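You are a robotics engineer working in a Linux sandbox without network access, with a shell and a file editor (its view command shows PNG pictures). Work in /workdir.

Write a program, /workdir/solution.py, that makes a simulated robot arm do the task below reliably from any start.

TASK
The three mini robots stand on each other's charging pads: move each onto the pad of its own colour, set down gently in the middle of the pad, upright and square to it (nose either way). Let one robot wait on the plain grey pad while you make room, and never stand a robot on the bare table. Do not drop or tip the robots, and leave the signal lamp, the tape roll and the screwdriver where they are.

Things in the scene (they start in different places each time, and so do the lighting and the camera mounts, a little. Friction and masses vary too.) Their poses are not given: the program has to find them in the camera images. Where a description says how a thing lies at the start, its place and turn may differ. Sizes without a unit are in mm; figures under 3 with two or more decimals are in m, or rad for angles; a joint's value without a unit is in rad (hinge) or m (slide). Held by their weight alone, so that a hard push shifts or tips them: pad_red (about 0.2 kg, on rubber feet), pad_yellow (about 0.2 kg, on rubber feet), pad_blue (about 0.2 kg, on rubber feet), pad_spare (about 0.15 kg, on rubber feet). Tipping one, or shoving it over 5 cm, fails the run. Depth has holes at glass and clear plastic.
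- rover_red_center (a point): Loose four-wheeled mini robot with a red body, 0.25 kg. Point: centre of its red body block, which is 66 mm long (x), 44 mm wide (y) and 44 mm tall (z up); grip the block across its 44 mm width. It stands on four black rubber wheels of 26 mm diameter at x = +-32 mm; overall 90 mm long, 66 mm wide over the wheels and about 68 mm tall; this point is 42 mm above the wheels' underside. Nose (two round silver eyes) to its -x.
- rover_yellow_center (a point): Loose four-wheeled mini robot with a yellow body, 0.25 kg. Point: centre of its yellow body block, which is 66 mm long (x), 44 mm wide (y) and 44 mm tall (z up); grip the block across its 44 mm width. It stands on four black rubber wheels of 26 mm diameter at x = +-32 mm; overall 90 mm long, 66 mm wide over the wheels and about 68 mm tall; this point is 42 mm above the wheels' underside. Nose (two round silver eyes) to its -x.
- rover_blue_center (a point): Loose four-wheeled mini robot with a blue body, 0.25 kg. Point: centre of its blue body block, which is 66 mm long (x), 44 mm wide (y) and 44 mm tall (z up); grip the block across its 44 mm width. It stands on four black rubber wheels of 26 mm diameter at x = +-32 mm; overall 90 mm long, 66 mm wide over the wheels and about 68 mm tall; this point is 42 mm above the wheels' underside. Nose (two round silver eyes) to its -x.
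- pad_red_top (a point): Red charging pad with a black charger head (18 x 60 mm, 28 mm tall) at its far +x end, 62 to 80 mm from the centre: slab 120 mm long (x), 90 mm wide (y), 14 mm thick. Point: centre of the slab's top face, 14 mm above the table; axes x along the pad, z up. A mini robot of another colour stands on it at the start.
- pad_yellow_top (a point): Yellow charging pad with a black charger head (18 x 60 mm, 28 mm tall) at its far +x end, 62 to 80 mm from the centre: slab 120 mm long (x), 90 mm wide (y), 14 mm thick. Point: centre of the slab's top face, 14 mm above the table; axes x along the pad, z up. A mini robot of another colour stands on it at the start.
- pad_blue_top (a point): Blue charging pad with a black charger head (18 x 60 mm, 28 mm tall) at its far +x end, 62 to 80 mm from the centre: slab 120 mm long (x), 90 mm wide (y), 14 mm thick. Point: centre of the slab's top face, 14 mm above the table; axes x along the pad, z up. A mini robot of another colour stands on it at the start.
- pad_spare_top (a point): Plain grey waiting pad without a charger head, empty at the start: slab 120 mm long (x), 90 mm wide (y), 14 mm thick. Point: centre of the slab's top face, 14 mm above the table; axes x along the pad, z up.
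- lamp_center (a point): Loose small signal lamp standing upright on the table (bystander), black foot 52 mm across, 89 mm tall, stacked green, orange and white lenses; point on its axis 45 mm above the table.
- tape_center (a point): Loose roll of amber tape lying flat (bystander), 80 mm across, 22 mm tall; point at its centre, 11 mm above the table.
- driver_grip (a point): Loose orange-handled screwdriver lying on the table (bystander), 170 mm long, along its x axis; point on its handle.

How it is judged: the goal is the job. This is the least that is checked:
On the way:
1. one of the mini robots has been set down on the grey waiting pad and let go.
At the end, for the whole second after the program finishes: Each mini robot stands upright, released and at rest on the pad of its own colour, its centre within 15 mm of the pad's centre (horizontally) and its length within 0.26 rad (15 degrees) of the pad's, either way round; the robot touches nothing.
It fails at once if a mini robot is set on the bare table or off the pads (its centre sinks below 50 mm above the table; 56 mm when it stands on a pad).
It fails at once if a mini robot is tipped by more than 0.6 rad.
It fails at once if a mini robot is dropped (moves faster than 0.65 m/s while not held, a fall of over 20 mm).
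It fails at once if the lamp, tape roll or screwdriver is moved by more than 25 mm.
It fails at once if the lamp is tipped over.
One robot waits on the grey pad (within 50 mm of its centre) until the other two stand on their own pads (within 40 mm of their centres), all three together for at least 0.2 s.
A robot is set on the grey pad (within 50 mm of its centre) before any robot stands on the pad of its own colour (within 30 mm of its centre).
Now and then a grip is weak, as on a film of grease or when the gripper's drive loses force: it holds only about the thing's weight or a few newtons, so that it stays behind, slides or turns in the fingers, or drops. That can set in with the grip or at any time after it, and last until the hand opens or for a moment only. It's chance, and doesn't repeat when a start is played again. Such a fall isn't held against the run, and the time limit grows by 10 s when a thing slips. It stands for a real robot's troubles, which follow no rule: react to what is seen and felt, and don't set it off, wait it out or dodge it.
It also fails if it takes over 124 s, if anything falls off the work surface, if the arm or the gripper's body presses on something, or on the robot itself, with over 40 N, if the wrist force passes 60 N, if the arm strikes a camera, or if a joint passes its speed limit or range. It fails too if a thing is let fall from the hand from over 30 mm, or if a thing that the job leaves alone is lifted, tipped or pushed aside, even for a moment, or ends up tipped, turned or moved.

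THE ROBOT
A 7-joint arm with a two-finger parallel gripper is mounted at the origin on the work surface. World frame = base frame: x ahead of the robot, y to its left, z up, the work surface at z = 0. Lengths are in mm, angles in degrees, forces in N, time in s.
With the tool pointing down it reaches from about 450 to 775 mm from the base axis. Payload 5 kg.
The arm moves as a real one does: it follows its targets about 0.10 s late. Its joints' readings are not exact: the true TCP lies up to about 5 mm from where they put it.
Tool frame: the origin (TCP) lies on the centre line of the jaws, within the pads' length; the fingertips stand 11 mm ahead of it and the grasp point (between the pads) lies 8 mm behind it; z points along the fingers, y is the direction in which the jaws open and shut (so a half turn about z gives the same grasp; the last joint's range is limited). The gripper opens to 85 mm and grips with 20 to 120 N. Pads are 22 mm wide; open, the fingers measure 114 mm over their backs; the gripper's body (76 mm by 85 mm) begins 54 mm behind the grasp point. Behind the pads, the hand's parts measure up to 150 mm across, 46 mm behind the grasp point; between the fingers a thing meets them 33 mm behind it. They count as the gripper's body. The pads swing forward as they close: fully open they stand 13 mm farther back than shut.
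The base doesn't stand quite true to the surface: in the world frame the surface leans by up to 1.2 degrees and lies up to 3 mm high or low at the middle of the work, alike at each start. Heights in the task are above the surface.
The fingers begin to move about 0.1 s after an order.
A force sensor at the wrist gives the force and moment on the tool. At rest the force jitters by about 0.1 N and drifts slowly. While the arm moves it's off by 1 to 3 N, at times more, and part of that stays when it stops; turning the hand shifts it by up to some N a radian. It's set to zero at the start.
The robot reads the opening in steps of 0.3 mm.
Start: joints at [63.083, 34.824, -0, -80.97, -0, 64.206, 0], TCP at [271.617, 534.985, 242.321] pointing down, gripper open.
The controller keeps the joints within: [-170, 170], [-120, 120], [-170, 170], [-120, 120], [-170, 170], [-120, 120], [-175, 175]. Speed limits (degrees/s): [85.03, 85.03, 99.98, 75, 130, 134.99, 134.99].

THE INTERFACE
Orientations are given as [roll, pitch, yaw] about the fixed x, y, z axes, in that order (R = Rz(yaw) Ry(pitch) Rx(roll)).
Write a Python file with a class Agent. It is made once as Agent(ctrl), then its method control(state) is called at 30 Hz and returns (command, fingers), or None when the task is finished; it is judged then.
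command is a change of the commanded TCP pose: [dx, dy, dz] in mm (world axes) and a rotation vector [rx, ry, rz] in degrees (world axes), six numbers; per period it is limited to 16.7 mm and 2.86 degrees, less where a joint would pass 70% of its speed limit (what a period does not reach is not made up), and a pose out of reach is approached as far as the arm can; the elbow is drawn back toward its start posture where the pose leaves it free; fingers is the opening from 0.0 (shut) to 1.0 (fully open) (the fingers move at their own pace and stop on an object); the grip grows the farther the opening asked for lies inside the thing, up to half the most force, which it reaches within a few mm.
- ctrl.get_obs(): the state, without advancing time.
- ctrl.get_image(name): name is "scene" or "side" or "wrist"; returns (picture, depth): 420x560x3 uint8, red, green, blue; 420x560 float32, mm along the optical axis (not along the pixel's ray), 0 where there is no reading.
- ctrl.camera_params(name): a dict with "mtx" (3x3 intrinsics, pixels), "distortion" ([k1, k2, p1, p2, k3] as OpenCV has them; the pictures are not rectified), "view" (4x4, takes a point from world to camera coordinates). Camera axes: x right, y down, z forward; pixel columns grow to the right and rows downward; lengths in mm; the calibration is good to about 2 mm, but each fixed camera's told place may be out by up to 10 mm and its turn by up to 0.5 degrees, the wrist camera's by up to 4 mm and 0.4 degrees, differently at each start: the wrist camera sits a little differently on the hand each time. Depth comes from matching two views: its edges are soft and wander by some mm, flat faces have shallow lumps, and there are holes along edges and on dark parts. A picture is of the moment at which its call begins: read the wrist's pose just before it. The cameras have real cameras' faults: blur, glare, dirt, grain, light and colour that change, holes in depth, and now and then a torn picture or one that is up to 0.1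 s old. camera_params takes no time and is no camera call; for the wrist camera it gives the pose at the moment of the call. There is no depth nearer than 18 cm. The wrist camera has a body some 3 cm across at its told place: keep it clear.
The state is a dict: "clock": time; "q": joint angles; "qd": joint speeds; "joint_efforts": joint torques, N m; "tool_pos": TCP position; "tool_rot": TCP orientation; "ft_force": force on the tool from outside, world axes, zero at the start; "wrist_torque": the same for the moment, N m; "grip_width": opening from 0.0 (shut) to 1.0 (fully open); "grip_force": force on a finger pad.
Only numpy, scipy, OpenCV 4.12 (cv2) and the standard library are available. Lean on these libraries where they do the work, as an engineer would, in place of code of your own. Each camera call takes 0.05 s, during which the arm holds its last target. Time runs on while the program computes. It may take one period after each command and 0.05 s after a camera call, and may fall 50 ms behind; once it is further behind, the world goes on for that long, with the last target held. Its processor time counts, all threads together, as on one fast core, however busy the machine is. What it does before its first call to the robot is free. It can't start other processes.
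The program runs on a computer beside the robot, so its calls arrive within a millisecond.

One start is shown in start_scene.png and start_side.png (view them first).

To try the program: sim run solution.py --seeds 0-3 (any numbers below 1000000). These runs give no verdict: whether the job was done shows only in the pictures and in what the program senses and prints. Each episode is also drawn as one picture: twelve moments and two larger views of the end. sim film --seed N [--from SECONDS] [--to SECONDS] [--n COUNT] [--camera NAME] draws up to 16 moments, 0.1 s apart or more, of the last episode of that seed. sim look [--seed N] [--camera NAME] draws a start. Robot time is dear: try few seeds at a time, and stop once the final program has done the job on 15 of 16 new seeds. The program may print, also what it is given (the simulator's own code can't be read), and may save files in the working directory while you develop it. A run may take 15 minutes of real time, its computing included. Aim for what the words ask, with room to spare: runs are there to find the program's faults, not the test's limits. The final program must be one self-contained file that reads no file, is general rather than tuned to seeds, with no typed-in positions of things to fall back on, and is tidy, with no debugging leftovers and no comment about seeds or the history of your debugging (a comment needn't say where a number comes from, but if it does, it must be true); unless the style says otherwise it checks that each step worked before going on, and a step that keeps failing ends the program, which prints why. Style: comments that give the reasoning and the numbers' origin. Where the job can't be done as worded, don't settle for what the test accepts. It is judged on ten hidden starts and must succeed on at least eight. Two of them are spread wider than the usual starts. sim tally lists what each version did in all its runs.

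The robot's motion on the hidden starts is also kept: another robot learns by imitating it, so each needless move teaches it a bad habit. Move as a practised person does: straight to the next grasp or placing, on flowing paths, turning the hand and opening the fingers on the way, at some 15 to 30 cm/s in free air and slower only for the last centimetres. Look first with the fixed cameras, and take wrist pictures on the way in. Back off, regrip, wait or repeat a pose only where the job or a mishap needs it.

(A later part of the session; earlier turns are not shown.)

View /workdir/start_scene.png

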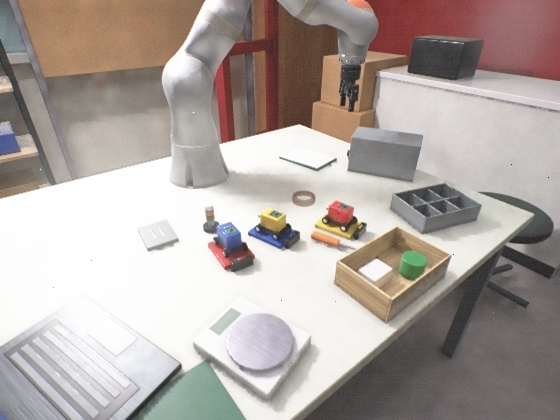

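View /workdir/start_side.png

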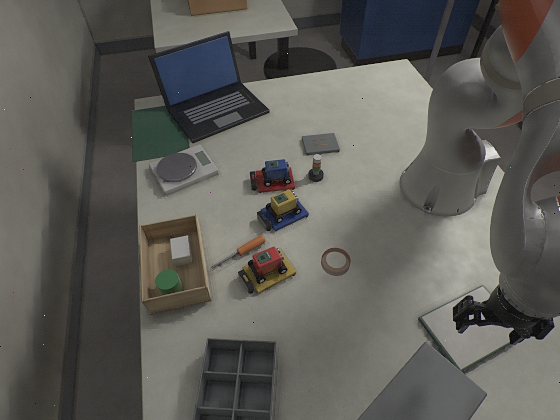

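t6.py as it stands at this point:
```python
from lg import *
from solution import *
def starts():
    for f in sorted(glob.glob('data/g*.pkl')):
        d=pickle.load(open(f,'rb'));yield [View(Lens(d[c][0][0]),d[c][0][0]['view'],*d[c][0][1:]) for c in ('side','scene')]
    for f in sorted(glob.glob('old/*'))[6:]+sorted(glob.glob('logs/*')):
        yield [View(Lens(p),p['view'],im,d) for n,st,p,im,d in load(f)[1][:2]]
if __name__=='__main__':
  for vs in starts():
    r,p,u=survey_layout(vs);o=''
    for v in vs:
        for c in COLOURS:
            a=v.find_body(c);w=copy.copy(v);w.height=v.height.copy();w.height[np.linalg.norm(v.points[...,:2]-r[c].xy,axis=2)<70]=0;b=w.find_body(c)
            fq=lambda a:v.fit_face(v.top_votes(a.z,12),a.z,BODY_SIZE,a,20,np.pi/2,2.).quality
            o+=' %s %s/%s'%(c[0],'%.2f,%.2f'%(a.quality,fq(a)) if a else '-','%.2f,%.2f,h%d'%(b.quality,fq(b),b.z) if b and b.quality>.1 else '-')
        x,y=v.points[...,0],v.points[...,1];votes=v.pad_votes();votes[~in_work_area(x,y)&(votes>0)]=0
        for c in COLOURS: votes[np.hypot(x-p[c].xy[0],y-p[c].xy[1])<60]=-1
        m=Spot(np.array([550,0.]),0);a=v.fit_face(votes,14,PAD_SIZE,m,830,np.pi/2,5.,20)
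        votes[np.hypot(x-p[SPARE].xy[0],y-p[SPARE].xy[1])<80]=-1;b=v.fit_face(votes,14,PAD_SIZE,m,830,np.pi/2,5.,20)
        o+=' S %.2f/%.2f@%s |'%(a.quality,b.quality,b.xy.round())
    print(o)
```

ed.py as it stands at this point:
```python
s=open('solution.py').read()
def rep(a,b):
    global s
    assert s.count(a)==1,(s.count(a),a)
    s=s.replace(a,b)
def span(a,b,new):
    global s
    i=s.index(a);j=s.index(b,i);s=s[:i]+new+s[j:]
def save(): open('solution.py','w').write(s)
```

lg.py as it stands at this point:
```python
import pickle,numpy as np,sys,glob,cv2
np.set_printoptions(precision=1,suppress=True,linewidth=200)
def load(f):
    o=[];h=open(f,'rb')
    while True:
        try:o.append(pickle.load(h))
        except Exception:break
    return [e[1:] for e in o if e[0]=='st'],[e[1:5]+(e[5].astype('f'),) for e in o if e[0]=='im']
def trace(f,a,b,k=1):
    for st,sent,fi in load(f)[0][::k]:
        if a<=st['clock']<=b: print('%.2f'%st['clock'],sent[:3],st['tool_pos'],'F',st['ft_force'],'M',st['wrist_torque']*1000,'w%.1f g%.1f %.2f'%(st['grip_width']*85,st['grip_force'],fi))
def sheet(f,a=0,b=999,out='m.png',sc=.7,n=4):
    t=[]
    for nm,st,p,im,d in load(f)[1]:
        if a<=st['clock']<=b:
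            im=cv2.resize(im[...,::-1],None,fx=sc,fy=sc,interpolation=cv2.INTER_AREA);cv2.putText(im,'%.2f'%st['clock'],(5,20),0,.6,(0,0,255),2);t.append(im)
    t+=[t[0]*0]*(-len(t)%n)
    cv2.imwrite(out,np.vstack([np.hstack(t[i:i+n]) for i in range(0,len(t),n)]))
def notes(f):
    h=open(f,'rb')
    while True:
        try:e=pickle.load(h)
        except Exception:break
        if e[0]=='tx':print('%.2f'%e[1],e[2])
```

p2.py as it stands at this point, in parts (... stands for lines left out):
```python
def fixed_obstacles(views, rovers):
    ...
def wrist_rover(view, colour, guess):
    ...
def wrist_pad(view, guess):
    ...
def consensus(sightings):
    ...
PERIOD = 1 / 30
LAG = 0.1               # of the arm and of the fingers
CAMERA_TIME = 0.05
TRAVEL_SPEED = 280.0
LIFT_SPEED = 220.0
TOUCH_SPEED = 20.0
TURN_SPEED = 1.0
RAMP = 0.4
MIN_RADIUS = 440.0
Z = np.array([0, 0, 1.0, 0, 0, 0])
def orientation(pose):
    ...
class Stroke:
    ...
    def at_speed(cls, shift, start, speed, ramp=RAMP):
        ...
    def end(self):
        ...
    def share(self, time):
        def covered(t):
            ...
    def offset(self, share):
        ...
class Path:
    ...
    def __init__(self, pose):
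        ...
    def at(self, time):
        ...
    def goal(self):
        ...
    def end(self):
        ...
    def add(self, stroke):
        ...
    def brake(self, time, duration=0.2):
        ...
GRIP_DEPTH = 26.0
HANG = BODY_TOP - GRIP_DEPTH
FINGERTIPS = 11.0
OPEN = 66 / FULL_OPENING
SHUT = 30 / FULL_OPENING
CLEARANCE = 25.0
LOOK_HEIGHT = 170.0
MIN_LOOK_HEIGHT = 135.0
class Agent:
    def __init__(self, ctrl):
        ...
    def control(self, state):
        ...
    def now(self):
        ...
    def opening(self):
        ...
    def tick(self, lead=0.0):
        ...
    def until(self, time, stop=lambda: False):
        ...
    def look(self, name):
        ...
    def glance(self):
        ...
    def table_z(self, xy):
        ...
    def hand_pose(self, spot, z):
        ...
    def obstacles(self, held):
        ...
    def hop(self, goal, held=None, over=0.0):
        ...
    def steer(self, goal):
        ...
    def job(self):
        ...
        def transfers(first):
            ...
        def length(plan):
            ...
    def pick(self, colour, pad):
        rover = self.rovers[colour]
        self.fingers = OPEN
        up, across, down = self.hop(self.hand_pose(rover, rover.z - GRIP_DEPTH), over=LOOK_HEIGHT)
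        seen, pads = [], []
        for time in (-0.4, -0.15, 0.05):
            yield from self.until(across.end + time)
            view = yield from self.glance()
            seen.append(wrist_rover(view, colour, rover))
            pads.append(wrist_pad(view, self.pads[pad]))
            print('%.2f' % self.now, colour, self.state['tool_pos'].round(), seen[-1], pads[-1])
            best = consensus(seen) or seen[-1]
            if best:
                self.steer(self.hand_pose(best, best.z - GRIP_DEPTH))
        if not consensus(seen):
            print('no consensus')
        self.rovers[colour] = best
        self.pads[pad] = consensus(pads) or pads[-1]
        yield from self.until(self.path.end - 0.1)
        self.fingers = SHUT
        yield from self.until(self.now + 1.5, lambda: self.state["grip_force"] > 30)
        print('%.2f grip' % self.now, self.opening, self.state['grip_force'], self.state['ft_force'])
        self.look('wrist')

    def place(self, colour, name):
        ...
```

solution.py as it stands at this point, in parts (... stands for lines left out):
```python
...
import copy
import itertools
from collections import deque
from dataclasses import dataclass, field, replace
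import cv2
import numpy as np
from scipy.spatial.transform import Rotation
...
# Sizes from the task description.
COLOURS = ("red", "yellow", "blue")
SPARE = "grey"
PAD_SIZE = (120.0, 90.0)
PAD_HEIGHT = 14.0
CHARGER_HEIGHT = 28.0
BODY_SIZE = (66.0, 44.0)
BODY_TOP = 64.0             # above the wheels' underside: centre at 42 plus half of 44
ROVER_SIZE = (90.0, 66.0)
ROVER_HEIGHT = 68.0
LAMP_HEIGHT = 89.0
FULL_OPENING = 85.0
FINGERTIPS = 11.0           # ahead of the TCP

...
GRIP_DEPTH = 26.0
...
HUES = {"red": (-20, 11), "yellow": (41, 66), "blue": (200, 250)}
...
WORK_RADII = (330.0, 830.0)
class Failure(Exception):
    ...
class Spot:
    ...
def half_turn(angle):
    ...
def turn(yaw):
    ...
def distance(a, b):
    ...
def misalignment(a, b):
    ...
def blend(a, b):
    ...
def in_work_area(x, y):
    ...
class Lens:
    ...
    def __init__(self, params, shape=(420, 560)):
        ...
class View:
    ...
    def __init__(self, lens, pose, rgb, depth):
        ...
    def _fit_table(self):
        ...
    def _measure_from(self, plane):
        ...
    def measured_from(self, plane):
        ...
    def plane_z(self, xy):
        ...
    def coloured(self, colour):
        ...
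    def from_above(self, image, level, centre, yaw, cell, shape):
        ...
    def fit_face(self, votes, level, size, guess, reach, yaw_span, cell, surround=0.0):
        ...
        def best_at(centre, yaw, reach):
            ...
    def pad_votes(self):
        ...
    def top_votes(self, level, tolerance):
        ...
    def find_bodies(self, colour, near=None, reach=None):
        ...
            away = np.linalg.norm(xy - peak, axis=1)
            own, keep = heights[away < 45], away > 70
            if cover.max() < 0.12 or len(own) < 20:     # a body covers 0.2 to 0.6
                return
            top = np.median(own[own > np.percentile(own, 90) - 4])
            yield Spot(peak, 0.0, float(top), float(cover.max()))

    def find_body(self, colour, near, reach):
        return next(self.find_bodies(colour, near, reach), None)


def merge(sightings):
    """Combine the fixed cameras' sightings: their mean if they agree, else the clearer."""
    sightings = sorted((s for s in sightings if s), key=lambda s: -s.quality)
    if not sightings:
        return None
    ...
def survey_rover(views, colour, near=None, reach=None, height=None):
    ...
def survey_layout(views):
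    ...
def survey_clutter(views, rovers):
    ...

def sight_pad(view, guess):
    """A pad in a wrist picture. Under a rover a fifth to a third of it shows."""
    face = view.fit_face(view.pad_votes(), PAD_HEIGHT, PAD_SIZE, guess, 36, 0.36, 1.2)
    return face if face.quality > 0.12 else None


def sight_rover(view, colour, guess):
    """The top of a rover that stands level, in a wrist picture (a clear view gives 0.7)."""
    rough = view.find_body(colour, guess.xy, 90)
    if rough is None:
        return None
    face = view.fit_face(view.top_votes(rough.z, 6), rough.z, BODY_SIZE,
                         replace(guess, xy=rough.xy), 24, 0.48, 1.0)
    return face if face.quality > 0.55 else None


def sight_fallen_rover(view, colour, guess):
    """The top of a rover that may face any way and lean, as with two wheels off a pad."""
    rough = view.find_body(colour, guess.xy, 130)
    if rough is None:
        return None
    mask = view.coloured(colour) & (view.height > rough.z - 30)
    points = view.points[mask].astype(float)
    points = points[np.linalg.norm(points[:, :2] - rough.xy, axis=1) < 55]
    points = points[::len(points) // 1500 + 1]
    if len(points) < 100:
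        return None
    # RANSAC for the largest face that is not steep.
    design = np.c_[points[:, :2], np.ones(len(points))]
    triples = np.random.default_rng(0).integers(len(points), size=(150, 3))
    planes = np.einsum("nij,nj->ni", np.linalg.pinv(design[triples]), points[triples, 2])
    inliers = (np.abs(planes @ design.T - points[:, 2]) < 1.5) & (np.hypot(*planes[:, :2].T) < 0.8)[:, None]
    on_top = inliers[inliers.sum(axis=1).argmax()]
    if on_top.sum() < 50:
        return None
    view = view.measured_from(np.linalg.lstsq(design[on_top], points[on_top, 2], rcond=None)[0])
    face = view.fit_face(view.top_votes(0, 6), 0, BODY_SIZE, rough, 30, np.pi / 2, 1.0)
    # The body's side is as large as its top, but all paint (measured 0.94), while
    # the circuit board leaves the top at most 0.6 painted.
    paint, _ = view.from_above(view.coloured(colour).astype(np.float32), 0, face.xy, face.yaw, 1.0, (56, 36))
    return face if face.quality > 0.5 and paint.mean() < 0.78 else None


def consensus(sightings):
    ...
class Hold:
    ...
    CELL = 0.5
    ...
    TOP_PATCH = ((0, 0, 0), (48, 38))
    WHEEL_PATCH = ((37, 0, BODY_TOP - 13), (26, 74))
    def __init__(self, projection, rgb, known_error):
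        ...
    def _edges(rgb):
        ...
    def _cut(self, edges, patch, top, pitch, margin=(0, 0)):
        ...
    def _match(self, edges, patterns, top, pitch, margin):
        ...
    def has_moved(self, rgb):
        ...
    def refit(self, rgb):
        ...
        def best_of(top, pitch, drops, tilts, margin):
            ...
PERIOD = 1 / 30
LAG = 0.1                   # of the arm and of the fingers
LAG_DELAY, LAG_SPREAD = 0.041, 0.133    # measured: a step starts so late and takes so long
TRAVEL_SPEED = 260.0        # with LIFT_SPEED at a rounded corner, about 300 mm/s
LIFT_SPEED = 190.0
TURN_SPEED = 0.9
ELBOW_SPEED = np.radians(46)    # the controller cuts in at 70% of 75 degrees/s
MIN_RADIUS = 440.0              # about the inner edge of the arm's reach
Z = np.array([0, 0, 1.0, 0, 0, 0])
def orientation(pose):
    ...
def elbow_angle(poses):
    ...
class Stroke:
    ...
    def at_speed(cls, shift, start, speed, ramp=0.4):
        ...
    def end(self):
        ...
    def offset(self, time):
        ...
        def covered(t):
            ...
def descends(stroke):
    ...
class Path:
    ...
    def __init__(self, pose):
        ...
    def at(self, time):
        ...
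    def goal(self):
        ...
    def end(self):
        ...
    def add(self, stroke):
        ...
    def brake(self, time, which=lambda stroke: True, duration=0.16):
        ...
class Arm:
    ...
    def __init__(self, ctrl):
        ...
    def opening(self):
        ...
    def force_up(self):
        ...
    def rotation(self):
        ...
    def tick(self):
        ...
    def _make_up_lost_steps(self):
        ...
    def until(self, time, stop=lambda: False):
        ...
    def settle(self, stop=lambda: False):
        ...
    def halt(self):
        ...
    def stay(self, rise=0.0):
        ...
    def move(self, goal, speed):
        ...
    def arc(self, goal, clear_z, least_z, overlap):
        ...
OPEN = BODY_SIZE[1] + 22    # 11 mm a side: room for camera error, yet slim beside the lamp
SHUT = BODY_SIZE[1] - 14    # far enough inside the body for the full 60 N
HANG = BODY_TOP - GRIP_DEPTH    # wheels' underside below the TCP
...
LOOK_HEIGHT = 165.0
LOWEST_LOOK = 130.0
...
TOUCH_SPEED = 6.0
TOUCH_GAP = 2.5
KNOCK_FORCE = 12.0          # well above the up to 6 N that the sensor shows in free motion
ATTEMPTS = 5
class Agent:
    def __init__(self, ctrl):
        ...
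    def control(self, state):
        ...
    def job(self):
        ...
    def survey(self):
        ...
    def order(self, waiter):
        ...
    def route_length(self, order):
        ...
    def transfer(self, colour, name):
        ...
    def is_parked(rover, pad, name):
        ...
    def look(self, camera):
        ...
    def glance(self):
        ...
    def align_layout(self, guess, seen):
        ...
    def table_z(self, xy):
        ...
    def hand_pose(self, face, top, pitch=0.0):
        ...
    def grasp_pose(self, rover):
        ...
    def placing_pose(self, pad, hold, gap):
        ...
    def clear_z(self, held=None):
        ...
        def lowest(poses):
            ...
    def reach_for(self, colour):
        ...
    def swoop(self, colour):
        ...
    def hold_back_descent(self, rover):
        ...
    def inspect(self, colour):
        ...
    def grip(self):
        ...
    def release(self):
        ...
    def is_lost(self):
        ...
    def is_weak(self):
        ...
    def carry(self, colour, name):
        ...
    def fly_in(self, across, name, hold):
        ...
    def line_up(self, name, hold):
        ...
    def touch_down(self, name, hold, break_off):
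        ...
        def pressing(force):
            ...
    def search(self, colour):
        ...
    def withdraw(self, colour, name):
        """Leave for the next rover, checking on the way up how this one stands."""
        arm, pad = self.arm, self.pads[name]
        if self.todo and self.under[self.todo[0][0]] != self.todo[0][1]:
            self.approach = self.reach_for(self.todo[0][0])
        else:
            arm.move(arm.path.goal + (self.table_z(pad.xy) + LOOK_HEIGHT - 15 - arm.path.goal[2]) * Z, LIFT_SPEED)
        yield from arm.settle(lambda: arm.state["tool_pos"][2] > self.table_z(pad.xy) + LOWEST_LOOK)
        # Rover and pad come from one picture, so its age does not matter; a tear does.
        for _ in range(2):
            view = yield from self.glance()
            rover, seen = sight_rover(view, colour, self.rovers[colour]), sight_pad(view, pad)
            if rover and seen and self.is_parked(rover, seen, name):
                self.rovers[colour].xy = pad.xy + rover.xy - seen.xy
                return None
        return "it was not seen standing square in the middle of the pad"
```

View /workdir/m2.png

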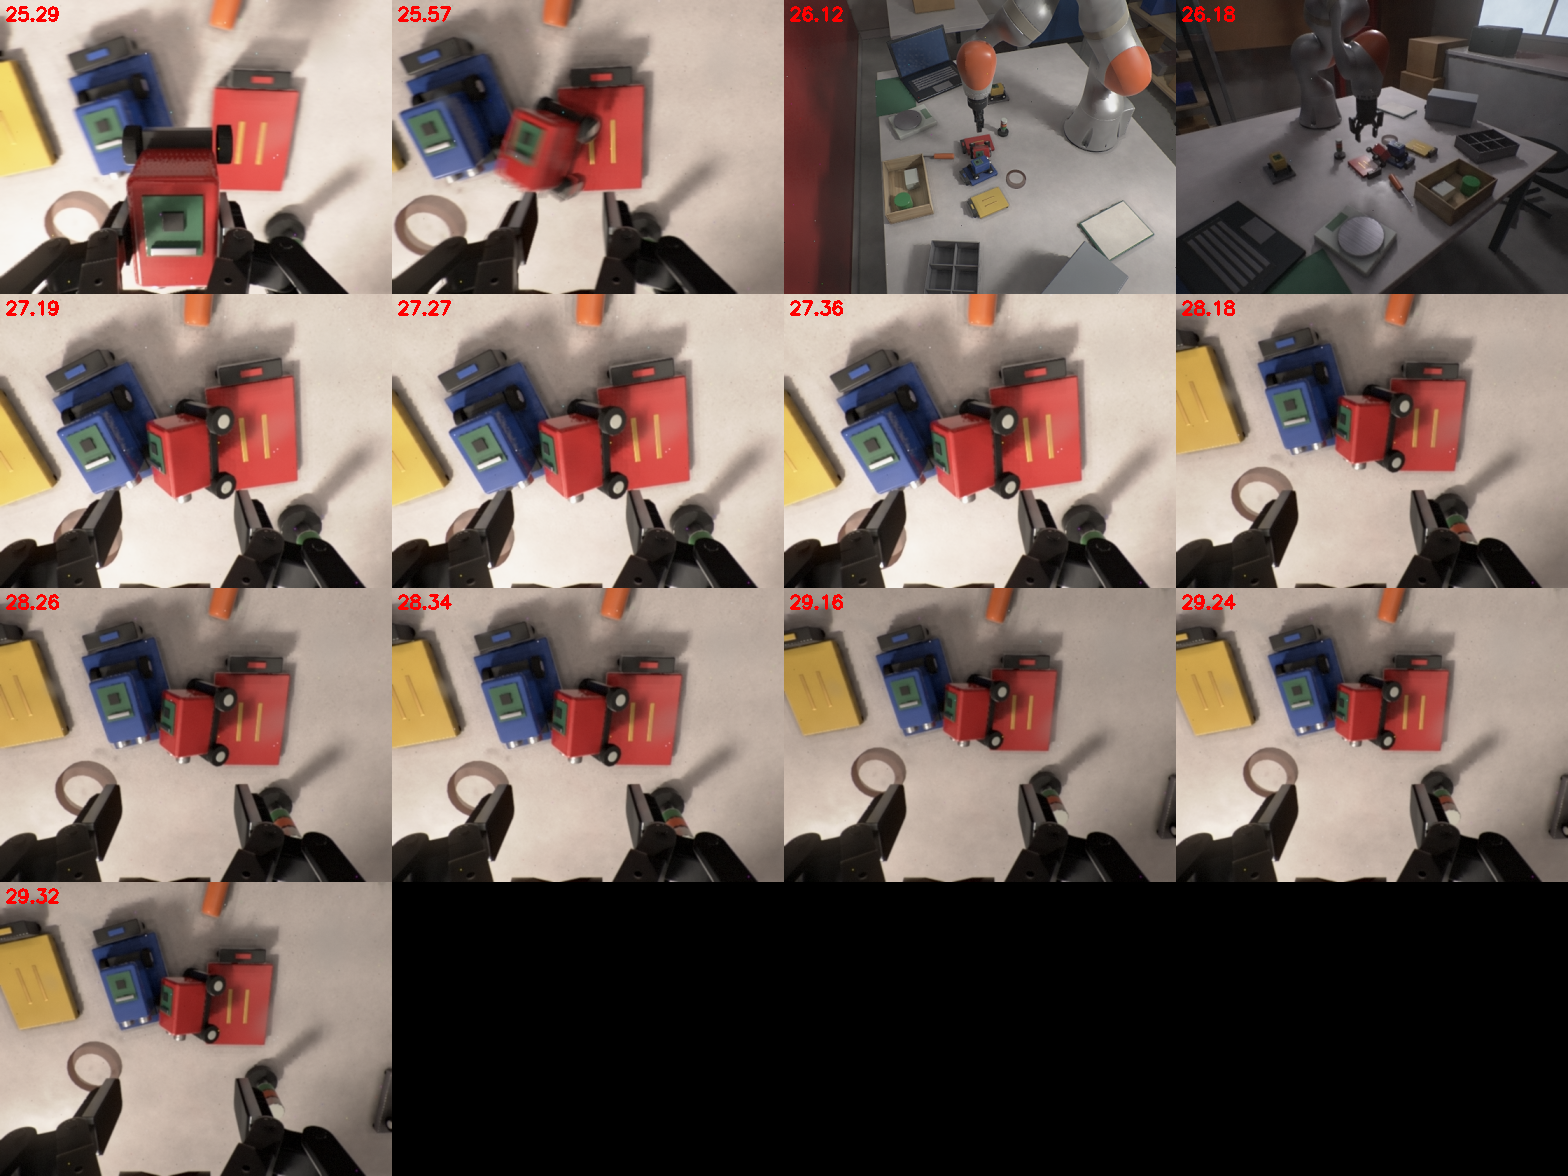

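```bash
cd /workdir; cat > t9.py <<'E'
from t6 import *
o=[]
for vs in starts():
    r,p,u=survey_layout(vs);v=vs[0]
    m=(v.height>60)&(v.height<100)&(v.points[...,0]<500)&(v.points[...,0]>280)&(abs(v.points[...,1])<300);P=v.points[m][:,:2]
    R={c:survey_rover([v],c,height=78) for c in COLOURS}
    for c in COLOURS:P=P[np.linalg.norm(P-R[c].xy,axis=1)>58]
    L=np.median(P,axis=0)
    for c in COLOURS:
        d=(L-R[c].xy)@turn(p[u[c]].yaw)
        if np.linalg.norm(d)<135:o.append(d.round().tolist())
print(sorted(o,key=lambda d:abs(d[0])))
E
python3 t9.py; sed -n '470,1100p' solution.py
```

```text
[[1.0, 125.0], [30.0, 116.0], [-34.0, 120.0], [-48.0, 125.0], [52.0, 100.0], [-54.0, -100.0], [-64.0, -109.0], [-112.0, 66.0], [-116.0, -11.0], [-119.0, -58.0]]
        return fit[0] > 0.4


# ---------------------------------------------------------------------------
# Motion. A pose is (x, y, z, lean about x, lean about y, yaw), the tool pointing down.
# ---------------------------------------------------------------------------
PERIOD = 1 / 30
LAG = 0.1                   # of the arm and of the fingers
LAG_DELAY, LAG_SPREAD = 0.041, 0.133    # measured: a step starts so late and takes so long
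TRAVEL_SPEED = 260.0        # with LIFT_SPEED at a rounded corner, about 300 mm/s
LIFT_SPEED = 190.0
TURN_SPEED = 0.9
ELBOW_SPEED = np.radians(46)    # the controller cuts in at 70% of 75 degrees/s
MIN_RADIUS = 440.0              # about the inner edge of the arm's reach
Z = np.array([0, 0, 1.0, 0, 0, 0])


def orientation(pose):
    return Rotation.from_rotvec([pose[3], pose[4], 0]) * Rotation.from_euler("xz", [np.pi, pose[5]])


def elbow_angle(poses):
    """Joint 4, the slowest, for the tool pointing down.

    Links of 420 and 400 mm, and a wrist level with the shoulder when the TCP is
    at z = 72, match the joint readings to about a degree.
    """
    span = poses[..., 0] ** 2 + poses[..., 1] ** 2 + (poses[..., 2] - 72) ** 2
    return np.arccos(np.clip((span - 420 ** 2 - 400 ** 2) / (2 * 420 * 400), -1, 1))


@dataclass
class Stroke:
    """One smooth shift of the pose: its speed rises as a half cosine, holds, and falls."""
    shift: np.ndarray
    start: float
    duration: float
    ramp: float
    bow: np.ndarray = field(default_factory=lambda: np.zeros(6))    # bulge at half way

    @classmethod
    def at_speed(cls, shift, start, speed, ramp=0.4):
        cruise = max(np.linalg.norm(shift[:3]) / speed, np.linalg.norm(shift[3:]) / TURN_SPEED)
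        # A stroke too short to reach the speed keeps the acceleration and shortens its ramps.
        ramp = max(min(ramp, np.sqrt(cruise * ramp)), 0.1)
        return cls(shift, start, max(cruise, ramp) + ramp, ramp)

    @property
    def end(self):
        return self.start + self.duration

    def offset(self, time):
        """The part of the shift done by `time` (one, or an array of them)."""
        def covered(t):
            rise = np.clip(t, 0, self.ramp)
            return (rise - self.ramp / np.pi * np.sin(np.pi * rise / self.ramp)) / 2 + np.maximum(t - self.ramp, 0)

        cruise = self.duration - self.ramp
        share = (covered(time - self.start) - covered(time - self.start - cruise)) / cruise
        return np.multiply.outer(share, self.shift) + np.multiply.outer(4 * share * (1 - share), self.bow)


def descends(stroke):
    """Tells the stroke down from the small corrections added to it."""
    return stroke.shift[2] < -10 and not stroke.shift[:2].any()


class Path:
    """The commanded pose as a sum of strokes.

    Strokes that overlap in time round the corners, and a correction from a
    picture is just one more stroke, so the hand never has to stop for it.
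    """

    def __init__(self, pose):
        self.base, self.strokes = pose, []

    def at(self, time):
        return self.base + sum(s.offset(time) for s in self.strokes)

    @property
    def goal(self):
        return self.base + sum(s.shift for s in self.strokes)

    @property
    def end(self):
        return max((s.end for s in self.strokes), default=0.0)

    def add(self, stroke):
        self.strokes.append(stroke)
        return stroke

    def brake(self, time, which=lambda stroke: True, duration=0.16):
        """Give up the chosen strokes, and slow to rest from the velocity they had."""
        dropped = Path(np.zeros(6))
        dropped.strokes = [s for s in self.strokes if which(s)]
        velocity = (dropped.at(time) - dropped.at(time - 0.01)) / 0.01
        # This is the second half of a stroke whose peak speed is the present one.
        stroke = Stroke(velocity * duration, time - duration, 2 * duration, duration)
        self.base = self.base + dropped.at(time) - stroke.shift / 2
        self.strokes = [s for s in self.strokes if not which(s)] + [stroke]


class Arm:
    """Follows a Path. Methods that take time are generators of (command, fingers)."""

    def __init__(self, ctrl):
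        self.ctrl = ctrl
        self.state = ctrl.get_obs()
        self.sent = np.r_[self.state["tool_pos"], 0, 0, np.radians(self.state["tool_rot"][2])]
        self.path = Path(self.sent.copy())
        # The path's clock counts periods only. It stands still during pictures, so the
        # hand does not dart forward after one.
        self.now = 0.0
        self.recent = deque([(-1.0, np.zeros(6))], maxlen=8)    # (time, step) still under way
        self.fingers = FULL_OPENING

    @property
    def opening(self):
        return self.state["grip_width"] * FULL_OPENING

    @property
    def force_up(self):
        return self.state["ft_force"][2]

    @property
    def rotation(self):
        return Rotation.from_euler("xyz", self.state["tool_rot"], degrees=True)

    def tick(self):
        """Send one period's step along the path."""
        self._make_up_lost_steps()
        self.now += PERIOD
        step = self.path.at(self.now) - self.sent
        # No step may use more than 3/4 of what a period allows, or outrun the elbow.
        elbow = abs(elbow_angle(self.sent + step) - elbow_angle(self.sent))
        step /= max(1.0, np.linalg.norm(step[:3]) / 12.5, np.linalg.norm(step[3:]) / 0.0375,
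                    elbow / (1.1 * ELBOW_SPEED * PERIOD))
        before, self.sent = self.sent, self.sent + step
        self.recent.append((self.ctrl.get_obs()["clock"], step))
        spin = (orientation(self.sent) * orientation(before).inv()).as_rotvec(degrees=True)
        yield np.r_[step[:3], spin], self.fingers / FULL_OPENING

    def _make_up_lost_steps(self):
        """The controller silently drops what it can't reach in a period.

        The lag model is good to 1 mm, so a larger gap between the expected and
        the read pose is such a loss, and is taken off what counts as sent.
        """
        times, steps = map(np.array, zip(*self.recent))
        pending = 1 - np.clip((self.state["clock"] - times - LAG_DELAY) / LAG_SPREAD, 0, 1)
        expected = self.sent - pending @ steps
        shift = self.state["tool_pos"] - expected[:3]
        spin = (self.rotation * orientation(expected).inv()).as_rotvec()
        if np.linalg.norm(shift) > 2.0 or np.linalg.norm(spin) > 0.015:
            self.sent = self.sent + 0.3 * np.r_[shift, spin]

    def until(self, time, stop=lambda: False):
        """Follow the path until `time`; True if `stop` came first."""
        while not stop():
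            if self.now >= time:
                return False
            yield from self.tick()
        return True

    def settle(self, stop=lambda: False):
        return (yield from self.until(self.path.end + LAG, stop))

    def halt(self):
        self.path.brake(self.now)
        yield from self.until(self.path.end)

    def stay(self, rise=0.0):
        """On contact: take back the steps that the arm has not yet made."""
        pose = self.sent.copy()
        pose[:3] = self.state["tool_pos"] + [0, 0, rise]
        self.path = Path(pose)

    def move(self, goal, speed):
        """Add a straight stroke, on top of any under way, that makes `goal` the end pose."""
        return self.path.add(Stroke.at_speed(goal - self.path.goal, self.now, speed, 0.3))

    def arc(self, goal, clear_z, least_z, overlap):
        """Plan up, across and down to `goal`, overlapping as far as the way is clear.

        `clear_z` gives the lowest safe TCP z for each of an array of poses. The
        descent begins at most `overlap` s before the end of the stroke across,
        which is returned.
        """
        start = self.path.goal
        across = Stroke.at_speed((goal - start) * (1 - Z), 0.0, TRAVEL_SPEED)

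        # A straight line between far ends may cut inside the reach: bow it out just enough.
        shares = np.linspace(0.05, 0.95, 19)
        line = start[:2] + np.outer(shares, across.shift[:2])
        radii = np.hypot(*line.T)
        lack = (min(MIN_RADIUS, np.hypot(*start[:2]), np.hypot(*goal[:2])) - radii) / (4 * shares * (1 - shares))
        across.bow[:2] = line[radii.argmin()] / radii.min() * max(lack.max(), 0)

        # Moving in or out bends the elbow fast: slow the stroke to what that joint allows.
        times = np.linspace(0, across.duration, 60)
        excess = np.abs(np.diff(elbow_angle(start + across.offset(times)))).max() / times[1] / ELBOW_SPEED
        across.duration = across.ramp + (across.duration - across.ramp) * max(excess, 1.0)

        times = np.linspace(0, across.duration, 60)
        line = start + across.offset(times)
        # Within 3 mm of either end the hand is just going straight up or down.
        off_ends = np.minimum(np.hypot(*(line - start)[:, :2].T), np.hypot(*(line - goal)[:, :2].T)) > 3
        needed = np.where(off_ends, clear_z(line), -np.inf)
        # The spare 5 mm let the strokes overlap instead of meeting at a corner.
        apex = max(needed.max() + 5, goal[2], least_z)

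        up = Stroke.at_speed((apex - start[2]) * Z, self.now, LIFT_SPEED, 0.3)
        if apex < start[2]:
            up.duration = max(up.duration, across.duration - overlap)   # already high: glide down
        down = Stroke.at_speed((goal[2] - apex) * Z, 0.0, LIFT_SPEED)
        delays = np.arange(0, up.duration + 0.02, 0.02)
        clear = start[2] + up.offset(up.start + delays[:, None] + times)[..., 2] >= needed
        across.start = up.start + delays[clear.all(axis=1).argmax()]
        overlaps = np.linspace(min(overlap, across.duration), 0, 20)
        clear = apex + down.offset(overlaps[:, None] + times - across.duration)[..., 2] >= needed
        down.start = max(across.end - overlaps[clear.all(axis=1).argmax()], up.end - 0.15)
        self.path.strokes += [up, across, down]
        return across


# ---------------------------------------------------------------------------
# The job
# ---------------------------------------------------------------------------
OPEN = BODY_SIZE[1] + 22    # 11 mm a side: room for camera error, yet slim beside the lamp
SHUT = BODY_SIZE[1] - 14    # far enough inside the body for the full 60 N
HANG = BODY_TOP - GRIP_DEPTH    # wheels' underside below the TCP
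# The wrist camera is 132 mm behind the TCP and has no depth within 180 mm,
# so it sees a rover's top (at 78) only with the TCP above about 125.
LOOK_HEIGHT = 165.0
LOWEST_LOOK = 130.0
# Arm and table are stiff (about 70 N/mm, measured), so the touch-down is slow.
# The heights from the wrist camera are good to about 1 mm.
TOUCH_SPEED = 6.0
TOUCH_GAP = 2.5
KNOCK_FORCE = 12.0          # well above the up to 6 N that the sensor shows in free motion
ATTEMPTS = 5


class Agent:
    def __init__(self, ctrl):
        self.ctrl = ctrl
        self.lenses = {name: Lens(ctrl.camera_params(name)) for name in ("side", "scene", "wrist")}
        self.arm = Arm(ctrl)
        self.rovers, self.pads = {}, {}     # top faces, by colour
        self.under = {}                     # the pad that each rover last stood on
        self.table = None                   # plane z = ax + by + c
        self.clutter = None
        self.aligned = False                # whether the layout has had its wrist correction
        self.camera_error = 0.0             # the wrist camera's, along tool y
        self.empty_force = 0.0              # the sensor's z reading with nothing held
        self.approach = None                # stroke toward the next rover, if already begun
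        self.todo = deque()
        self.script = self.job()

    def control(self, state):
        self.arm.state = state
        try:
            return next(self.script, None)
        except Failure as failure:
            print("Stopped:", failure)
            return None

    # ---- The whole job and one transfer ----
    def job(self):
        self.survey()
        self.todo.extend(min(map(self.order, COLOURS), key=self.route_length))
        while self.todo:
            yield from self.transfer(*self.todo.popleft())
        yield from self.arm.settle()
        print("Done: each robot was seen standing on its own pad.")

    def survey(self):
        for _ in range(ATTEMPTS):
            views = [self.look("side"), self.look("scene")]
            layout = survey_layout(views)
            if layout:
                break
        else:
            raise Failure("the fixed cameras do not show three robots and four pads")
        self.rovers, self.pads, self.under = layout
        self.table = np.mean([view.plane for view in views if view.valid.any()], axis=0)
        self.clutter = survey_clutter(views, self.rovers.values())
        for spots, height in ((self.pads, PAD_HEIGHT), (self.rovers, PAD_HEIGHT + BODY_TOP)):
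            for spot in spots.values():
                spot.z = self.table_z(spot.xy) + height

    def order(self, waiter):
        """The (rover, pad) transfers if `waiter` goes to the grey pad."""
        second = self.under[waiter]
        third = self.under[second]
        return [(waiter, SPARE), (second, second), (third, third), (waiter, waiter)]

    def route_length(self, order):
        places = {colour: rover.xy for colour, rover in self.rovers.items()}
        points = [self.arm.sent[:2]]
        for colour, name in order:
            points += [places[colour], self.pads[name].xy]
            places[colour] = self.pads[name].xy
        return np.linalg.norm(np.diff(points, axis=0), axis=1).sum()

    def transfer(self, colour, name):
        """Put a rover on a pad, starting over from wherever it is if a step goes wrong."""
        trouble = None
        for _ in range(ATTEMPTS):
            doubtful = trouble or self.under[colour] == name
            if doubtful or not (yield from self.swoop(colour)):
                yield from self.inspect(colour)
                if self.is_parked(self.rovers[colour], self.pads[name], name):
                    self.under[colour] = name
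                    return
                self.arm.move(self.grasp_pose(self.rovers[colour]), 150)
            trouble = ((yield from self.grip())
                       or (yield from self.carry(colour, name))
                       or (yield from self.withdraw(colour, name)))
            if not trouble:
                return
            print(f"{colour} robot to {name} pad: {trouble}")
        raise Failure(f"the {colour} robot is not on the {name} pad after {ATTEMPTS} tries: {trouble}")

    @staticmethod
    def is_parked(rover, pad, name):
        """Half of what the task allows; a rover that only waits may use all of it."""
        share = 1.0 if name == SPARE else 0.5
        return (distance(rover, pad) < 15 * share and misalignment(rover, pad) < 0.26 * share
                and abs(rover.z - pad.z - BODY_TOP) < 4)

    # ---- Looking ----
< truncated lines 335-345 >
...rror, as the first wrist sighting shows it."""
        shift, rise = seen.xy - guess.xy, seen.z - guess.z
        for spot in [*self.rovers.values(), *self.pads.values()]:
            spot.xy, spot.z = spot.xy + shift, spot.z + rise
        self.table[2] += rise
        self.aligned = True

    # ---- Geometry ----
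    def table_z(self, xy):
        return xy[..., :2] @ self.table[:2] + self.table[2]

    def hand_pose(self, face, top, pitch=0.0):
        """The pose that puts the tool-frame point `top` on the centre of a face.

        The hand stands square to the face, but for the `pitch` of a rover that
        has turned in it. A slope within 4 degrees of the table's is taken as that.
        """
        slope = face.slope if np.linalg.norm(face.slope - self.table[:2]) > 0.07 else self.table[:2]
        steepness = max(np.hypot(*slope), 1e-9)
        lean = np.array([slope[1], -slope[0]]) * np.arctan(steepness) / steepness
        # Of the two like grasps take the nearer, unless it turns the hand more than
        # 110 degrees from facing ahead: that keeps the last joint well within its range.
        yaw = self.arm.path.goal[5] + half_turn(face.yaw - self.arm.path.goal[5])
        if abs(yaw) > np.radians(110):
            yaw = half_turn(yaw)
        pose = np.r_[face.xy, face.z, lean - pitch * np.array([np.sin(yaw), -np.cos(yaw)]), yaw]
        pose[:3] -= orientation(pose).apply(top)
        return pose

    def grasp_pose(self, rover):
        return self.hand_pose(rover, [0, self.camera_error, -GRIP_DEPTH])

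    def placing_pose(self, pad, hold, gap):
        level = replace(pad, z=pad.z + BODY_TOP + gap, slope=self.table[:2])
        return self.hand_pose(level, hold.top, np.clip(hold.pitch, -0.45, 0.45))

    def clear_z(self, held=None):
        """A function giving the lowest safe TCP z at each of an array of poses."""
        outline = np.array(list(itertools.product((-0.5, 0, 0.5), repeat=2))) * ROVER_SIZE
        things = np.vstack([self.clutter] + [
            np.c_[outline @ turn(rover.yaw).T + rover.xy, np.full(len(outline), PAD_HEIGHT + ROVER_HEIGHT)]
            for colour, rover in self.rovers.items() if colour != held])
        # Half sizes of the load or the fingers, plus 20 mm for the fixed cameras' error.
        half_length, half_width = (ROVER_SIZE[0] / 2 if held else 20) + 20, 50 + 20
        # A rover can slide 35 mm in the fingers before it falls; even then it must pass.
        below = HANG + 35 if held else FINGERTIPS + 20

        def lowest(poses):
            away = things[None, :, :2] - poses[:, None, :2]
            cos, sin = np.cos(poses[:, 5:]), np.sin(poses[:, 5:])
            beneath = ((np.abs(away[..., 0] * cos + away[..., 1] * sin) < half_length)
                       & (np.abs(away[..., 1] * cos - away[..., 0] * sin) < half_width))
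            tops = np.where(beneath, things[:, 2], 0).max(axis=1, initial=CHARGER_HEIGHT)
            return self.table_z(poses) + tops + below

        return lowest

    # ---- Steps. Those that can go wrong return what did, or None. ----
    def reach_for(self, colour):
        goal = self.grasp_pose(self.rovers[colour])
        return self.arm.arc(goal, self.clear_z(), self.table_z(goal) + LOOK_HEIGHT, 0.33)

    def swoop(self, colour):
        """Fly to the grasp, correcting it on the way in; False if that had to be broken off."""
        arm, name = self.arm, self.under[colour]
        across, self.approach = self.approach or self.reach_for(colour), None
        rovers, pads = [], []
        # The third picture is a reserve, and the last moment to stop above the rover.
        for moment in (-0.4, -0.2, -0.03):
            yield from arm.until(across.end + moment)
            arm.fingers = OPEN
            view = yield from self.glance()
            rovers.append(sight_rover(view, colour, self.rovers[colour]))
            pads.append(sight_pad(view, self.pads[name]))
            rover = consensus(rovers)
            if rover or rovers[-1]:
                arm.move(self.grasp_pose(rover or rovers[-1]), 100)
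            if rover:
                if not self.aligned:
                    self.align_layout(self.rovers[colour], rover)
                self.rovers[colour] = rover
                self.pads[name] = consensus(pads) or self.pads[name]
                self.hold_back_descent(rover)
                return True
        return False

    def hold_back_descent(self, rover):
        """After a large late correction, keep the fingertips above the rover until it is made."""
        path, now = self.arm.path, self.arm.now
        goal = path.goal
        poses = path.at(np.linspace(now, path.end, 30))
        beside = poses[poses[:, 2] < rover.z + FINGERTIPS] - goal
        # Of the 11 mm beside each finger, the camera's error may take 4.
        if np.any(np.hypot(beside[:, 0], beside[:, 1]) + np.abs(beside[:, 5]) * BODY_SIZE[0] / 2 > 6):
            path.brake(now, descends)
            path.add(Stroke.at_speed(goal - path.goal, path.end - 0.2, LIFT_SPEED))

    def inspect(self, colour):
        """Stop above a rover whose pose is in doubt, and measure it and the pads near it."""
        arm, self.approach = self.arm, None
        yield from arm.halt()
        arm.fingers = OPEN
        guess = self.rovers[colour]
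        # A rover that can't be made out may lie off to one side or behind a finger.
        for height in (LOOK_HEIGHT - 15, LOOK_HEIGHT + 35, LOOK_HEIGHT + 85):
            above = replace(guess, z=self.table_z(guess.xy) + height, slope=self.table[:2])
            arm.arc(self.hand_pose(above, np.zeros(3)), self.clear_z(), -np.inf, 0.33)
            yield from arm.settle()
            views, rovers = [], []
            while len(views) < 3 and not consensus(rovers):
                views.append((yield from self.glance()))
                rovers.append(sight_fallen_rover(views[-1], colour, guess))
            rover = consensus(rovers)
            if rover:
                break
            guess = views[-1].find_body(colour, guess.xy, 300) or guess
        else:
            raise Failure(f"the top of the {colour} robot is not to be seen; it may lie on its side or back")
        self.rovers[colour] = rover
        for name, pad in self.pads.items():
            if distance(pad, rover) < PAD_SIZE[1]:
                self.pads[name] = consensus([sight_pad(view, pad) for view in views]) or pad
        if distance(rover, guess) > 10 or misalignment(rover, guess) > 0.2:
            # Too much to put right while coming down round the body: begin it up here.
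            goal = self.grasp_pose(rover)
            goal[:3] += orientation(goal).apply([0, 0, goal[2] - arm.path.goal[2]])
            yield from arm.until(arm.move(goal, LIFT_SPEED).end - 0.15)

    def grip(self):
        """Finish the descent and close; the order is given early by the fingers' lag."""
        arm = self.arm
        if (yield from arm.until(arm.path.end - LAG, lambda: arm.force_up > self.empty_force + KNOCK_FORCE)):
            arm.stay(2.0)
            return "the fingers met something on the way down"
        arm.fingers = SHUT
        deadline = arm.now + 0.7    # closing takes about 0.3 s
        while arm.state["grip_force"] < 30 and arm.now < deadline:
            if arm.opening > BODY_SIZE[1] + 6:
                self.empty_force = arm.force_up
            yield from arm.tick()
        if arm.state["grip_force"] >= 30 and abs(arm.opening - BODY_SIZE[1]) < 4:
            return None
        trouble = f"no firm grip ({arm.opening:.0f} mm, {arm.state['grip_force']:.0f} N)"
        yield from self.release()
        return trouble

    def release(self):
        """Open, and wait until the pads are off the body; the rest happens on the way up."""
        arm = self.arm
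        arm.fingers = OPEN
        yield from arm.until(arm.now + 1.0, lambda: arm.opening > BODY_SIZE[1] + 4)
        if arm.opening < BODY_SIZE[1] + 4:
            raise Failure("the fingers do not open")

    def is_lost(self):
        """With the rover gone the fingers close on, toward SHUT."""
        return self.arm.opening < BODY_SIZE[1] - 5

    def is_weak(self):
        """A sound grip reads 60 N; a slipping one was measured at under 40."""
        return self.arm.state["grip_force"] < 45

    def carry(self, colour, name):
        """Lift the held rover, fly it to a pad, set it down and let go."""
        arm, trouble = self.arm, None
        view = self.look("wrist")
        tool = np.eye(4)
        tool[:3, :3], tool[:3, 3] = arm.rotation.as_matrix(), arm.state["tool_pos"]
        hold = Hold(view.mtx @ view.pose[:3] @ tool, view.rgb, self.camera_error)
        self.camera_error = hold.top[1]

        rover, source = self.rovers[colour], self.pads[self.under[colour]]
        from_pad = distance(rover, source) < 25 and abs(rover.z - source.z - BODY_TOP) < 4
        across = arm.arc(self.placing_pose(self.pads[name], hold, TOUCH_GAP), self.clear_z(colour), -np.inf, 0.4)
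        yield from arm.tick()
        if from_pad and (yield from arm.until(across.start + 0.15, self.is_weak)):
            # Still over its pad: put it back for a new grip rather than lose it on the way.
            arm.path.brake(arm.now)
            name, trouble, landed = self.under[colour], "the grip went weak on lifting", False
        else:
            landed = ((yield from self.fly_in(across, name, hold))
                      and (yield from self.touch_down(name, hold, self.is_weak)))
        if not landed and not self.is_lost():
            landed = ((yield from self.line_up(name, hold))
                      or (yield from self.touch_down(name, hold, self.is_lost)))
        if not landed:
            yield from self.search(colour)
            return "it slipped out of the fingers"
        yield from self.release()
        self.rovers[colour] = replace(self.pads[name], z=self.pads[name].z + BODY_TOP)
        self.under[colour] = name
        return trouble

    def fly_in(self, across, name, hold):
        """Correct the placing on the way in; True if the pad is found and the rover sits as gripped."""
        arm, sightings = self.arm, []
        for moment in (-0.42, -0.2, -0.03):
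            if (yield from arm.until(across.end + moment, self.is_lost)):
                return False
            view = yield from self.glance()
            sightings.append(sight_pad(view, self.pads[name]))
            pad = consensus(sightings)
            if pad or sightings[-1]:
                arm.move(self.placing_pose(pad or sightings[-1], hold, TOUCH_GAP), 100)
            if hold.has_moved(view.rgb):
                return False
            if pad:
                self.pads[name] = pad
                return True
        return False

    def line_up(self, name, hold):
        """Measure the pad and the rover's seat in the hand at rest, and start down again.

        Returns True if the rover has already slid down onto the pad.
        """
        arm = self.arm
        # At a gap of 40 mm even a rover that hangs by the fingertips is clear of the pad.
        safe_z = self.placing_pose(self.pads[name], hold, 40)[2]
        arm.path.brake(arm.now, descends)
        if (yield from arm.until(arm.path.end - 0.2, self.is_lost)):
            return False
        arm.move(arm.path.goal + min(safe_z - arm.path.goal[2], 0) * Z, LIFT_SPEED)
        if (yield from arm.settle(self.is_lost)):
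            return False
        sightings = []
        while len(sightings) < 3 and not consensus(sightings):
            view = yield from self.glance()
            sightings.append(sight_pad(view, self.pads[name]))
        self.pads[name] = consensus(sightings) or self.pads[name]
        # The rover weighs 2.5 N; with under half of that on the hand it stands on something.
        if arm.sent[2] < safe_z - 3 and arm.force_up > self.empty_force - 1.2:
            return not self.is_lost()
        # A matched seat is good to a few mm; without one, feel all the way down.
        gap = 5.0 if hold.refit(view.rgb) else 35.0
        print(f"Lined up anew: the robot hangs {hold.top[2] + GRIP_DEPTH:.0f} mm lower, "
              f"turned by {np.degrees(hold.pitch):.0f} degrees")
        arm.move(self.placing_pose(self.pads[name], hold, gap), 120)
        return False

    def touch_down(self, name, hold, break_off):
        """Creep on from the end of the path until the pad bears the rover; True if it does."""
        arm = self.arm

        def pressing(force):
            return arm.force_up > self.empty_force + force

        # Were the pad not there, 5 mm further would still keep the rover well off the table.
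        depth = arm.path.goal[2] - self.placing_pose(self.pads[name], hold, -5.0)[2]
        fast_end = arm.path.end
        arm.path.add(Stroke.at_speed(-depth * Z, fast_end - 0.15, TOUCH_SPEED, 0.15))
        if not (yield from arm.until(fast_end, lambda: break_off() or pressing(KNOCK_FORCE))):
            # The rover's weight reads as -2.5 N; above the empty reading the pad has taken it.
            felt = yield from arm.settle(lambda: self.is_lost() or pressing(1.5))
            # A weak grip slides instead of pressing, but the weight is off the hand all the same.
            if not felt and not pressing(-1.2):
                raise Failure(f"the {name} pad is not felt under the robot")
        elif not pressing(KNOCK_FORCE):
            arm.path.brake(arm.now)
            return False
        arm.stay(0.2)
        return not self.is_lost()

    def search(self, colour):
        """Find a rover that has slipped out, and note which others it may have struck."""
        arm = self.arm
        lost_at = arm.state["tool_pos"][:2]
        yield from arm.halt()
        arm.fingers = OPEN
        yield from arm.until(arm.now + 0.3)     # let it come to rest
        rover = survey_rover([self.look("side"), self.look("scene")], colour, lost_at, 300)
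        self.rovers[colour] = rover or replace(self.rovers[colour], xy=lost_at)
        for other in set(COLOURS) - {colour}:
            struck = np.linalg.norm(self.rovers[other].xy - lost_at) < 120 or distance(self.rovers[other], self.rovers[colour]) < 100
            if struck and self.under[other] == other and (other, other) not in self.todo:
                self.todo.append((other, other))

    def withdraw(self, colour, name):
        """Leave for the next rover, checking on the way up how this one stands."""
        arm, pad = self.arm, self.pads[name]
        if self.todo and self.under[self.todo[0][0]] != self.todo[0][1]:
            self.approach = self.reach_for(self.todo[0][0])
        else:
            arm.move(arm.path.goal + (self.table_z(pad.xy) + LOOK_HEIGHT - 15 - arm.path.goal[2]) * Z, LIFT_SPEED)
        yield from arm.settle(lambda: arm.state["tool_pos"][2] > self.table_z(pad.xy) + LOWEST_LOOK)
        # Rover and pad come from one picture, so its age does not matter; a tear does.
        for _ in range(2):
            view = yield from self.glance()
```

```bash
cd /workdir; cp solution.py prev.py; python3 - <<'E'
from ed import *
import ed
span("def sight_rover(","def sight_fallen_rover",'''def sight_rover(view, guess):
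    """The top of a rover that stands on a pad, in a wrist picture.

    Shape alone is used, as glare can bleach the paint. A clear view gives a
    quality of 0.75.
    """
    level = PAD_HEIGHT + BODY_TOP
    face = view.fit_face(view.top_votes(level, 6), level, BODY_SIZE, guess, 40, 0.48, 1.0)
    if face.quality < 0.5:
        return None
    # The circuit board stands proud on half of the top, so take the lower quartile.
    heights, _ = view.from_above(view.height, level, face.xy, face.yaw, 1.0, TOP_INTERIOR)
    return replace(face, z=view.plane_z(face.xy) + np.nanpercentile(heights, 25))


''')
rep("1.0, (56, 36))","1.0, TOP_INTERIOR)")
rep("BODY_TOP = 64.0 ","TOP_INTERIOR = (56, 36)     # the body's top, short of its rounded rim\nBODY_TOP = 64.0 ")
rep("sight_rover(view, colour, self.rovers[colour]))","sight_rover(view, self.rovers[colour]))")
rep("sight_rover(view, colour, self.rovers[colour]),","sight_rover(view, self.rovers[colour]),")
rep('''
    def find_body(self, colour, near, reach):
        return next(self.find_bodies(colour, near, reach), None)
''','')
rep("rough = view.find_body(colour, guess.xy, 130)","rough = next(view.find_bodies(colour, guess.xy, 130), None)")
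rep("views[-1].find_body(colour, guess.xy, 300) or guess","next(views[-1].find_bodies(colour, guess.xy, 300), guess)")
span("        if not (yield from arm.until(fast_end, lambda","    def search(self",'''        if (yield from arm.until(fast_end, lambda: break_off() or pressing(KNOCK_FORCE))):
            if pressing(KNOCK_FORCE):
                arm.stay(1.0)
            else:
                arm.path.brake(arm.now)
            return False
        # The rover's weight reads as -2.5 N; above the empty reading the pad has taken it.
        felt = yield from arm.settle(lambda: self.is_lost() or pressing(1.5))
        # A weak grip slides instead of pressing, but the weight is off the hand all the same.
        if not felt and not pressing(-1.2):
            raise Failure(f"the {name} pad is not felt under the robot")
        arm.stay(0.2)   # eases off the 0.2 mm crept since the last reading
        return not self.is_lost()

''')
rep('''        if not landed and not self.is_lost():
            landed = ((yield from self.line_up(name, hold))
                      or (yield from self.touch_down(name, hold, self.is_lost)))
        if not landed:
            yield from self.search(colour)
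            return "it slipped out of the fingers"
''','''        for _ in range(ATTEMPTS):
            if landed or self.is_lost():
                break
            landed = ((yield from self.line_up(name, hold))
                      or (yield from self.touch_down(name, hold, self.is_lost)))
        if not landed:
            if not self.is_lost():
                raise Failure(f"something is in the way of the {colour} robot on the {name} pad")
            yield from self.search(colour)
            return "it slipped out of the fingers"
''')
rep("TOUCH_GAP = 2.5","TOUCH_GAP = 3.0")
rep("good to about 1 mm.\nTOUCH","good to 2 mm, hence the gap it starts from.\nTOUCH")
# one overlap for all arcs
rep("def arc(self, goal, clear_z, least_z, overlap):","def arc(self, goal, clear_z, least_z=-np.inf):")
rep('''array of poses. The
        descent begins at most `overlap` s before the end of the stroke across,
        which is returned.
''','''array of poses, and the
        arc rises to `least_z` at least. Returns the stroke across.
''')
rep("across.duration - overlap)   # already","across.duration - OVERLAP)   # already")
rep("min(overlap, across.duration)","min(OVERLAP, across.duration)")
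rep("* Z, 0.0, LIFT_SPEED)","* Z, 0.0, LIFT_SPEED, 0.35)")
rep("TURN_SPEED = 0.9\n","TURN_SPEED = 0.9            # rad/s, 60% of what the commands allow\nOVERLAP = 0.4               # a descent may begin as the stroke across starts to slow\n")
rep("LOOK_HEIGHT, 0.33)","LOOK_HEIGHT)")
rep(", self.clear_z(), -np.inf, 0.33)",", self.clear_z())")
rep(", self.clear_z(colour), -np.inf, 0.4)",", self.clear_z(colour))")
rep("    def stay(self, rise=0.0):","    def stay(self, rise):")
rep("""            struck = np.linalg.norm(self.rovers[other].xy - lost_at) < 120 or distance(self.rovers[other], self.rovers[colour]) < 100
""","""            # Two rovers can touch with their centres up to a diagonal (112 mm) apart.
            struck = any(np.linalg.norm(self.rovers[other].xy - xy) < np.hypot(*ROVER_SIZE)
                         for xy in (lost_at, self.rovers[colour].xy))
""")
rep("""                self.rovers[colour].xy = pad.xy + rover.xy - seen.xy
""","""                self.rovers[colour].xy = pad.xy + rover.xy - seen.xy
                print(f"{colour} robot on {name} pad: {distance(rover, seen):.1f} mm and "
                      f"{np.degrees(misalignment(rover, seen)):.1f} degrees off")
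""")
rep("        # The third picture is a reserve, and the last moment to stop above the rover.\n","""        # Moments before the stroke across ends: the rover is in view and not yet too near for
        # depth. The third picture is a reserve, and the last chance to stop above the rover.
""")
rep("""        arm, sightings = self.arm, []
        for moment in (-0.42, -0.2, -0.03):""","""        arm, sightings = self.arm, []
        for moment in PICTURE_MOMENTS:""")
rep("""        # Moments before the stroke across ends: the rover is in view and not yet too near for
        # depth. The third picture is a reserve, and the last chance to stop above the rover.
        for moment in (-0.4, -0.2, -0.03):""","        for moment in PICTURE_MOMENTS:")
rep("LOWEST_LOOK = 130.0\n","""LOWEST_LOOK = 130.0
# Wrist pictures, timed from the end of the stroke across: the target is in view and
# not yet too near. The third is a reserve, and the last chance to stop above it.
PICTURE_MOMENTS = (-0.42, -0.22, -0.06)
""")
rep("    # ---- Steps. Those that can go wrong return what did, or None. ----","    # ---- Steps. grip, carry and withdraw return what went wrong, or None. ----")
rep('''    def reach_for(self, colour):
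''','''    def reach_for(self, colour):
        """Plan the arc to a rover, high enough for the wrist camera's depth."""
''')
save()
E
cat > t10.py <<'E'
from lg import *
import solution as N, prev as O, time
D=[];miss=0;fm=[]
for f in sorted(glob.glob('old/*'))[-16:]:
  S,I=load(f);L=N.Lens(I[2][2])
  fm.append(max(s[0]['ft_force'][2] for s in S if s[0]['tool_pos'][2]>70))
  for n,st,p,im,d in I:
    if n=='wrist' and st['grip_force']<1:
        v=O.View(L,p['view'],im,d);w=N.View(L,p['view'],im,d)
        for c in N.COLOURS:
            a=O.sight_rover(v,c,O.Spot(st['tool_pos'][:2],np.radians(st['tool_rot'][2])))
            if a and abs(a.z-v.plane_z(a.xy)-78)<2:
                t=time.time();b=N.sight_rover(w,N.Spot(a.xy+np.random.uniform(-28,28,2),a.yaw+np.random.uniform(-.3,.3)));t=time.time()-t
                if b:D.append([*(b.xy-a.xy),np.degrees(b.yaw-a.yaw),b.z-a.z,b.quality,t*1e3])
                else:miss+=1
D=np.array(D);np.set_printoptions(precision=2);print(len(D),miss,D.mean(0),D.std(0),D.min(0),D.max(0),np.array(fm),sep='\n')
E
python3 t10.py; awk 'length>120{print FILENAME":"FNR": "length}' solution.py
```

```text
201
0
[-0.01  0.    0.01  0.14  0.75  2.93]
[0.43 0.4  0.61 0.19 0.04 0.06]
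[-0.91 -0.96 -6.76 -1.17  0.57  2.74]
[1.01 1.05 3.46 1.27 0.83 3.16]
[4.58 4.16 3.85 4.69 3.22 3.1  2.92 2.69 2.8  3.03 2.82 2.97 2.66 3.02 3.25 2.68]
```

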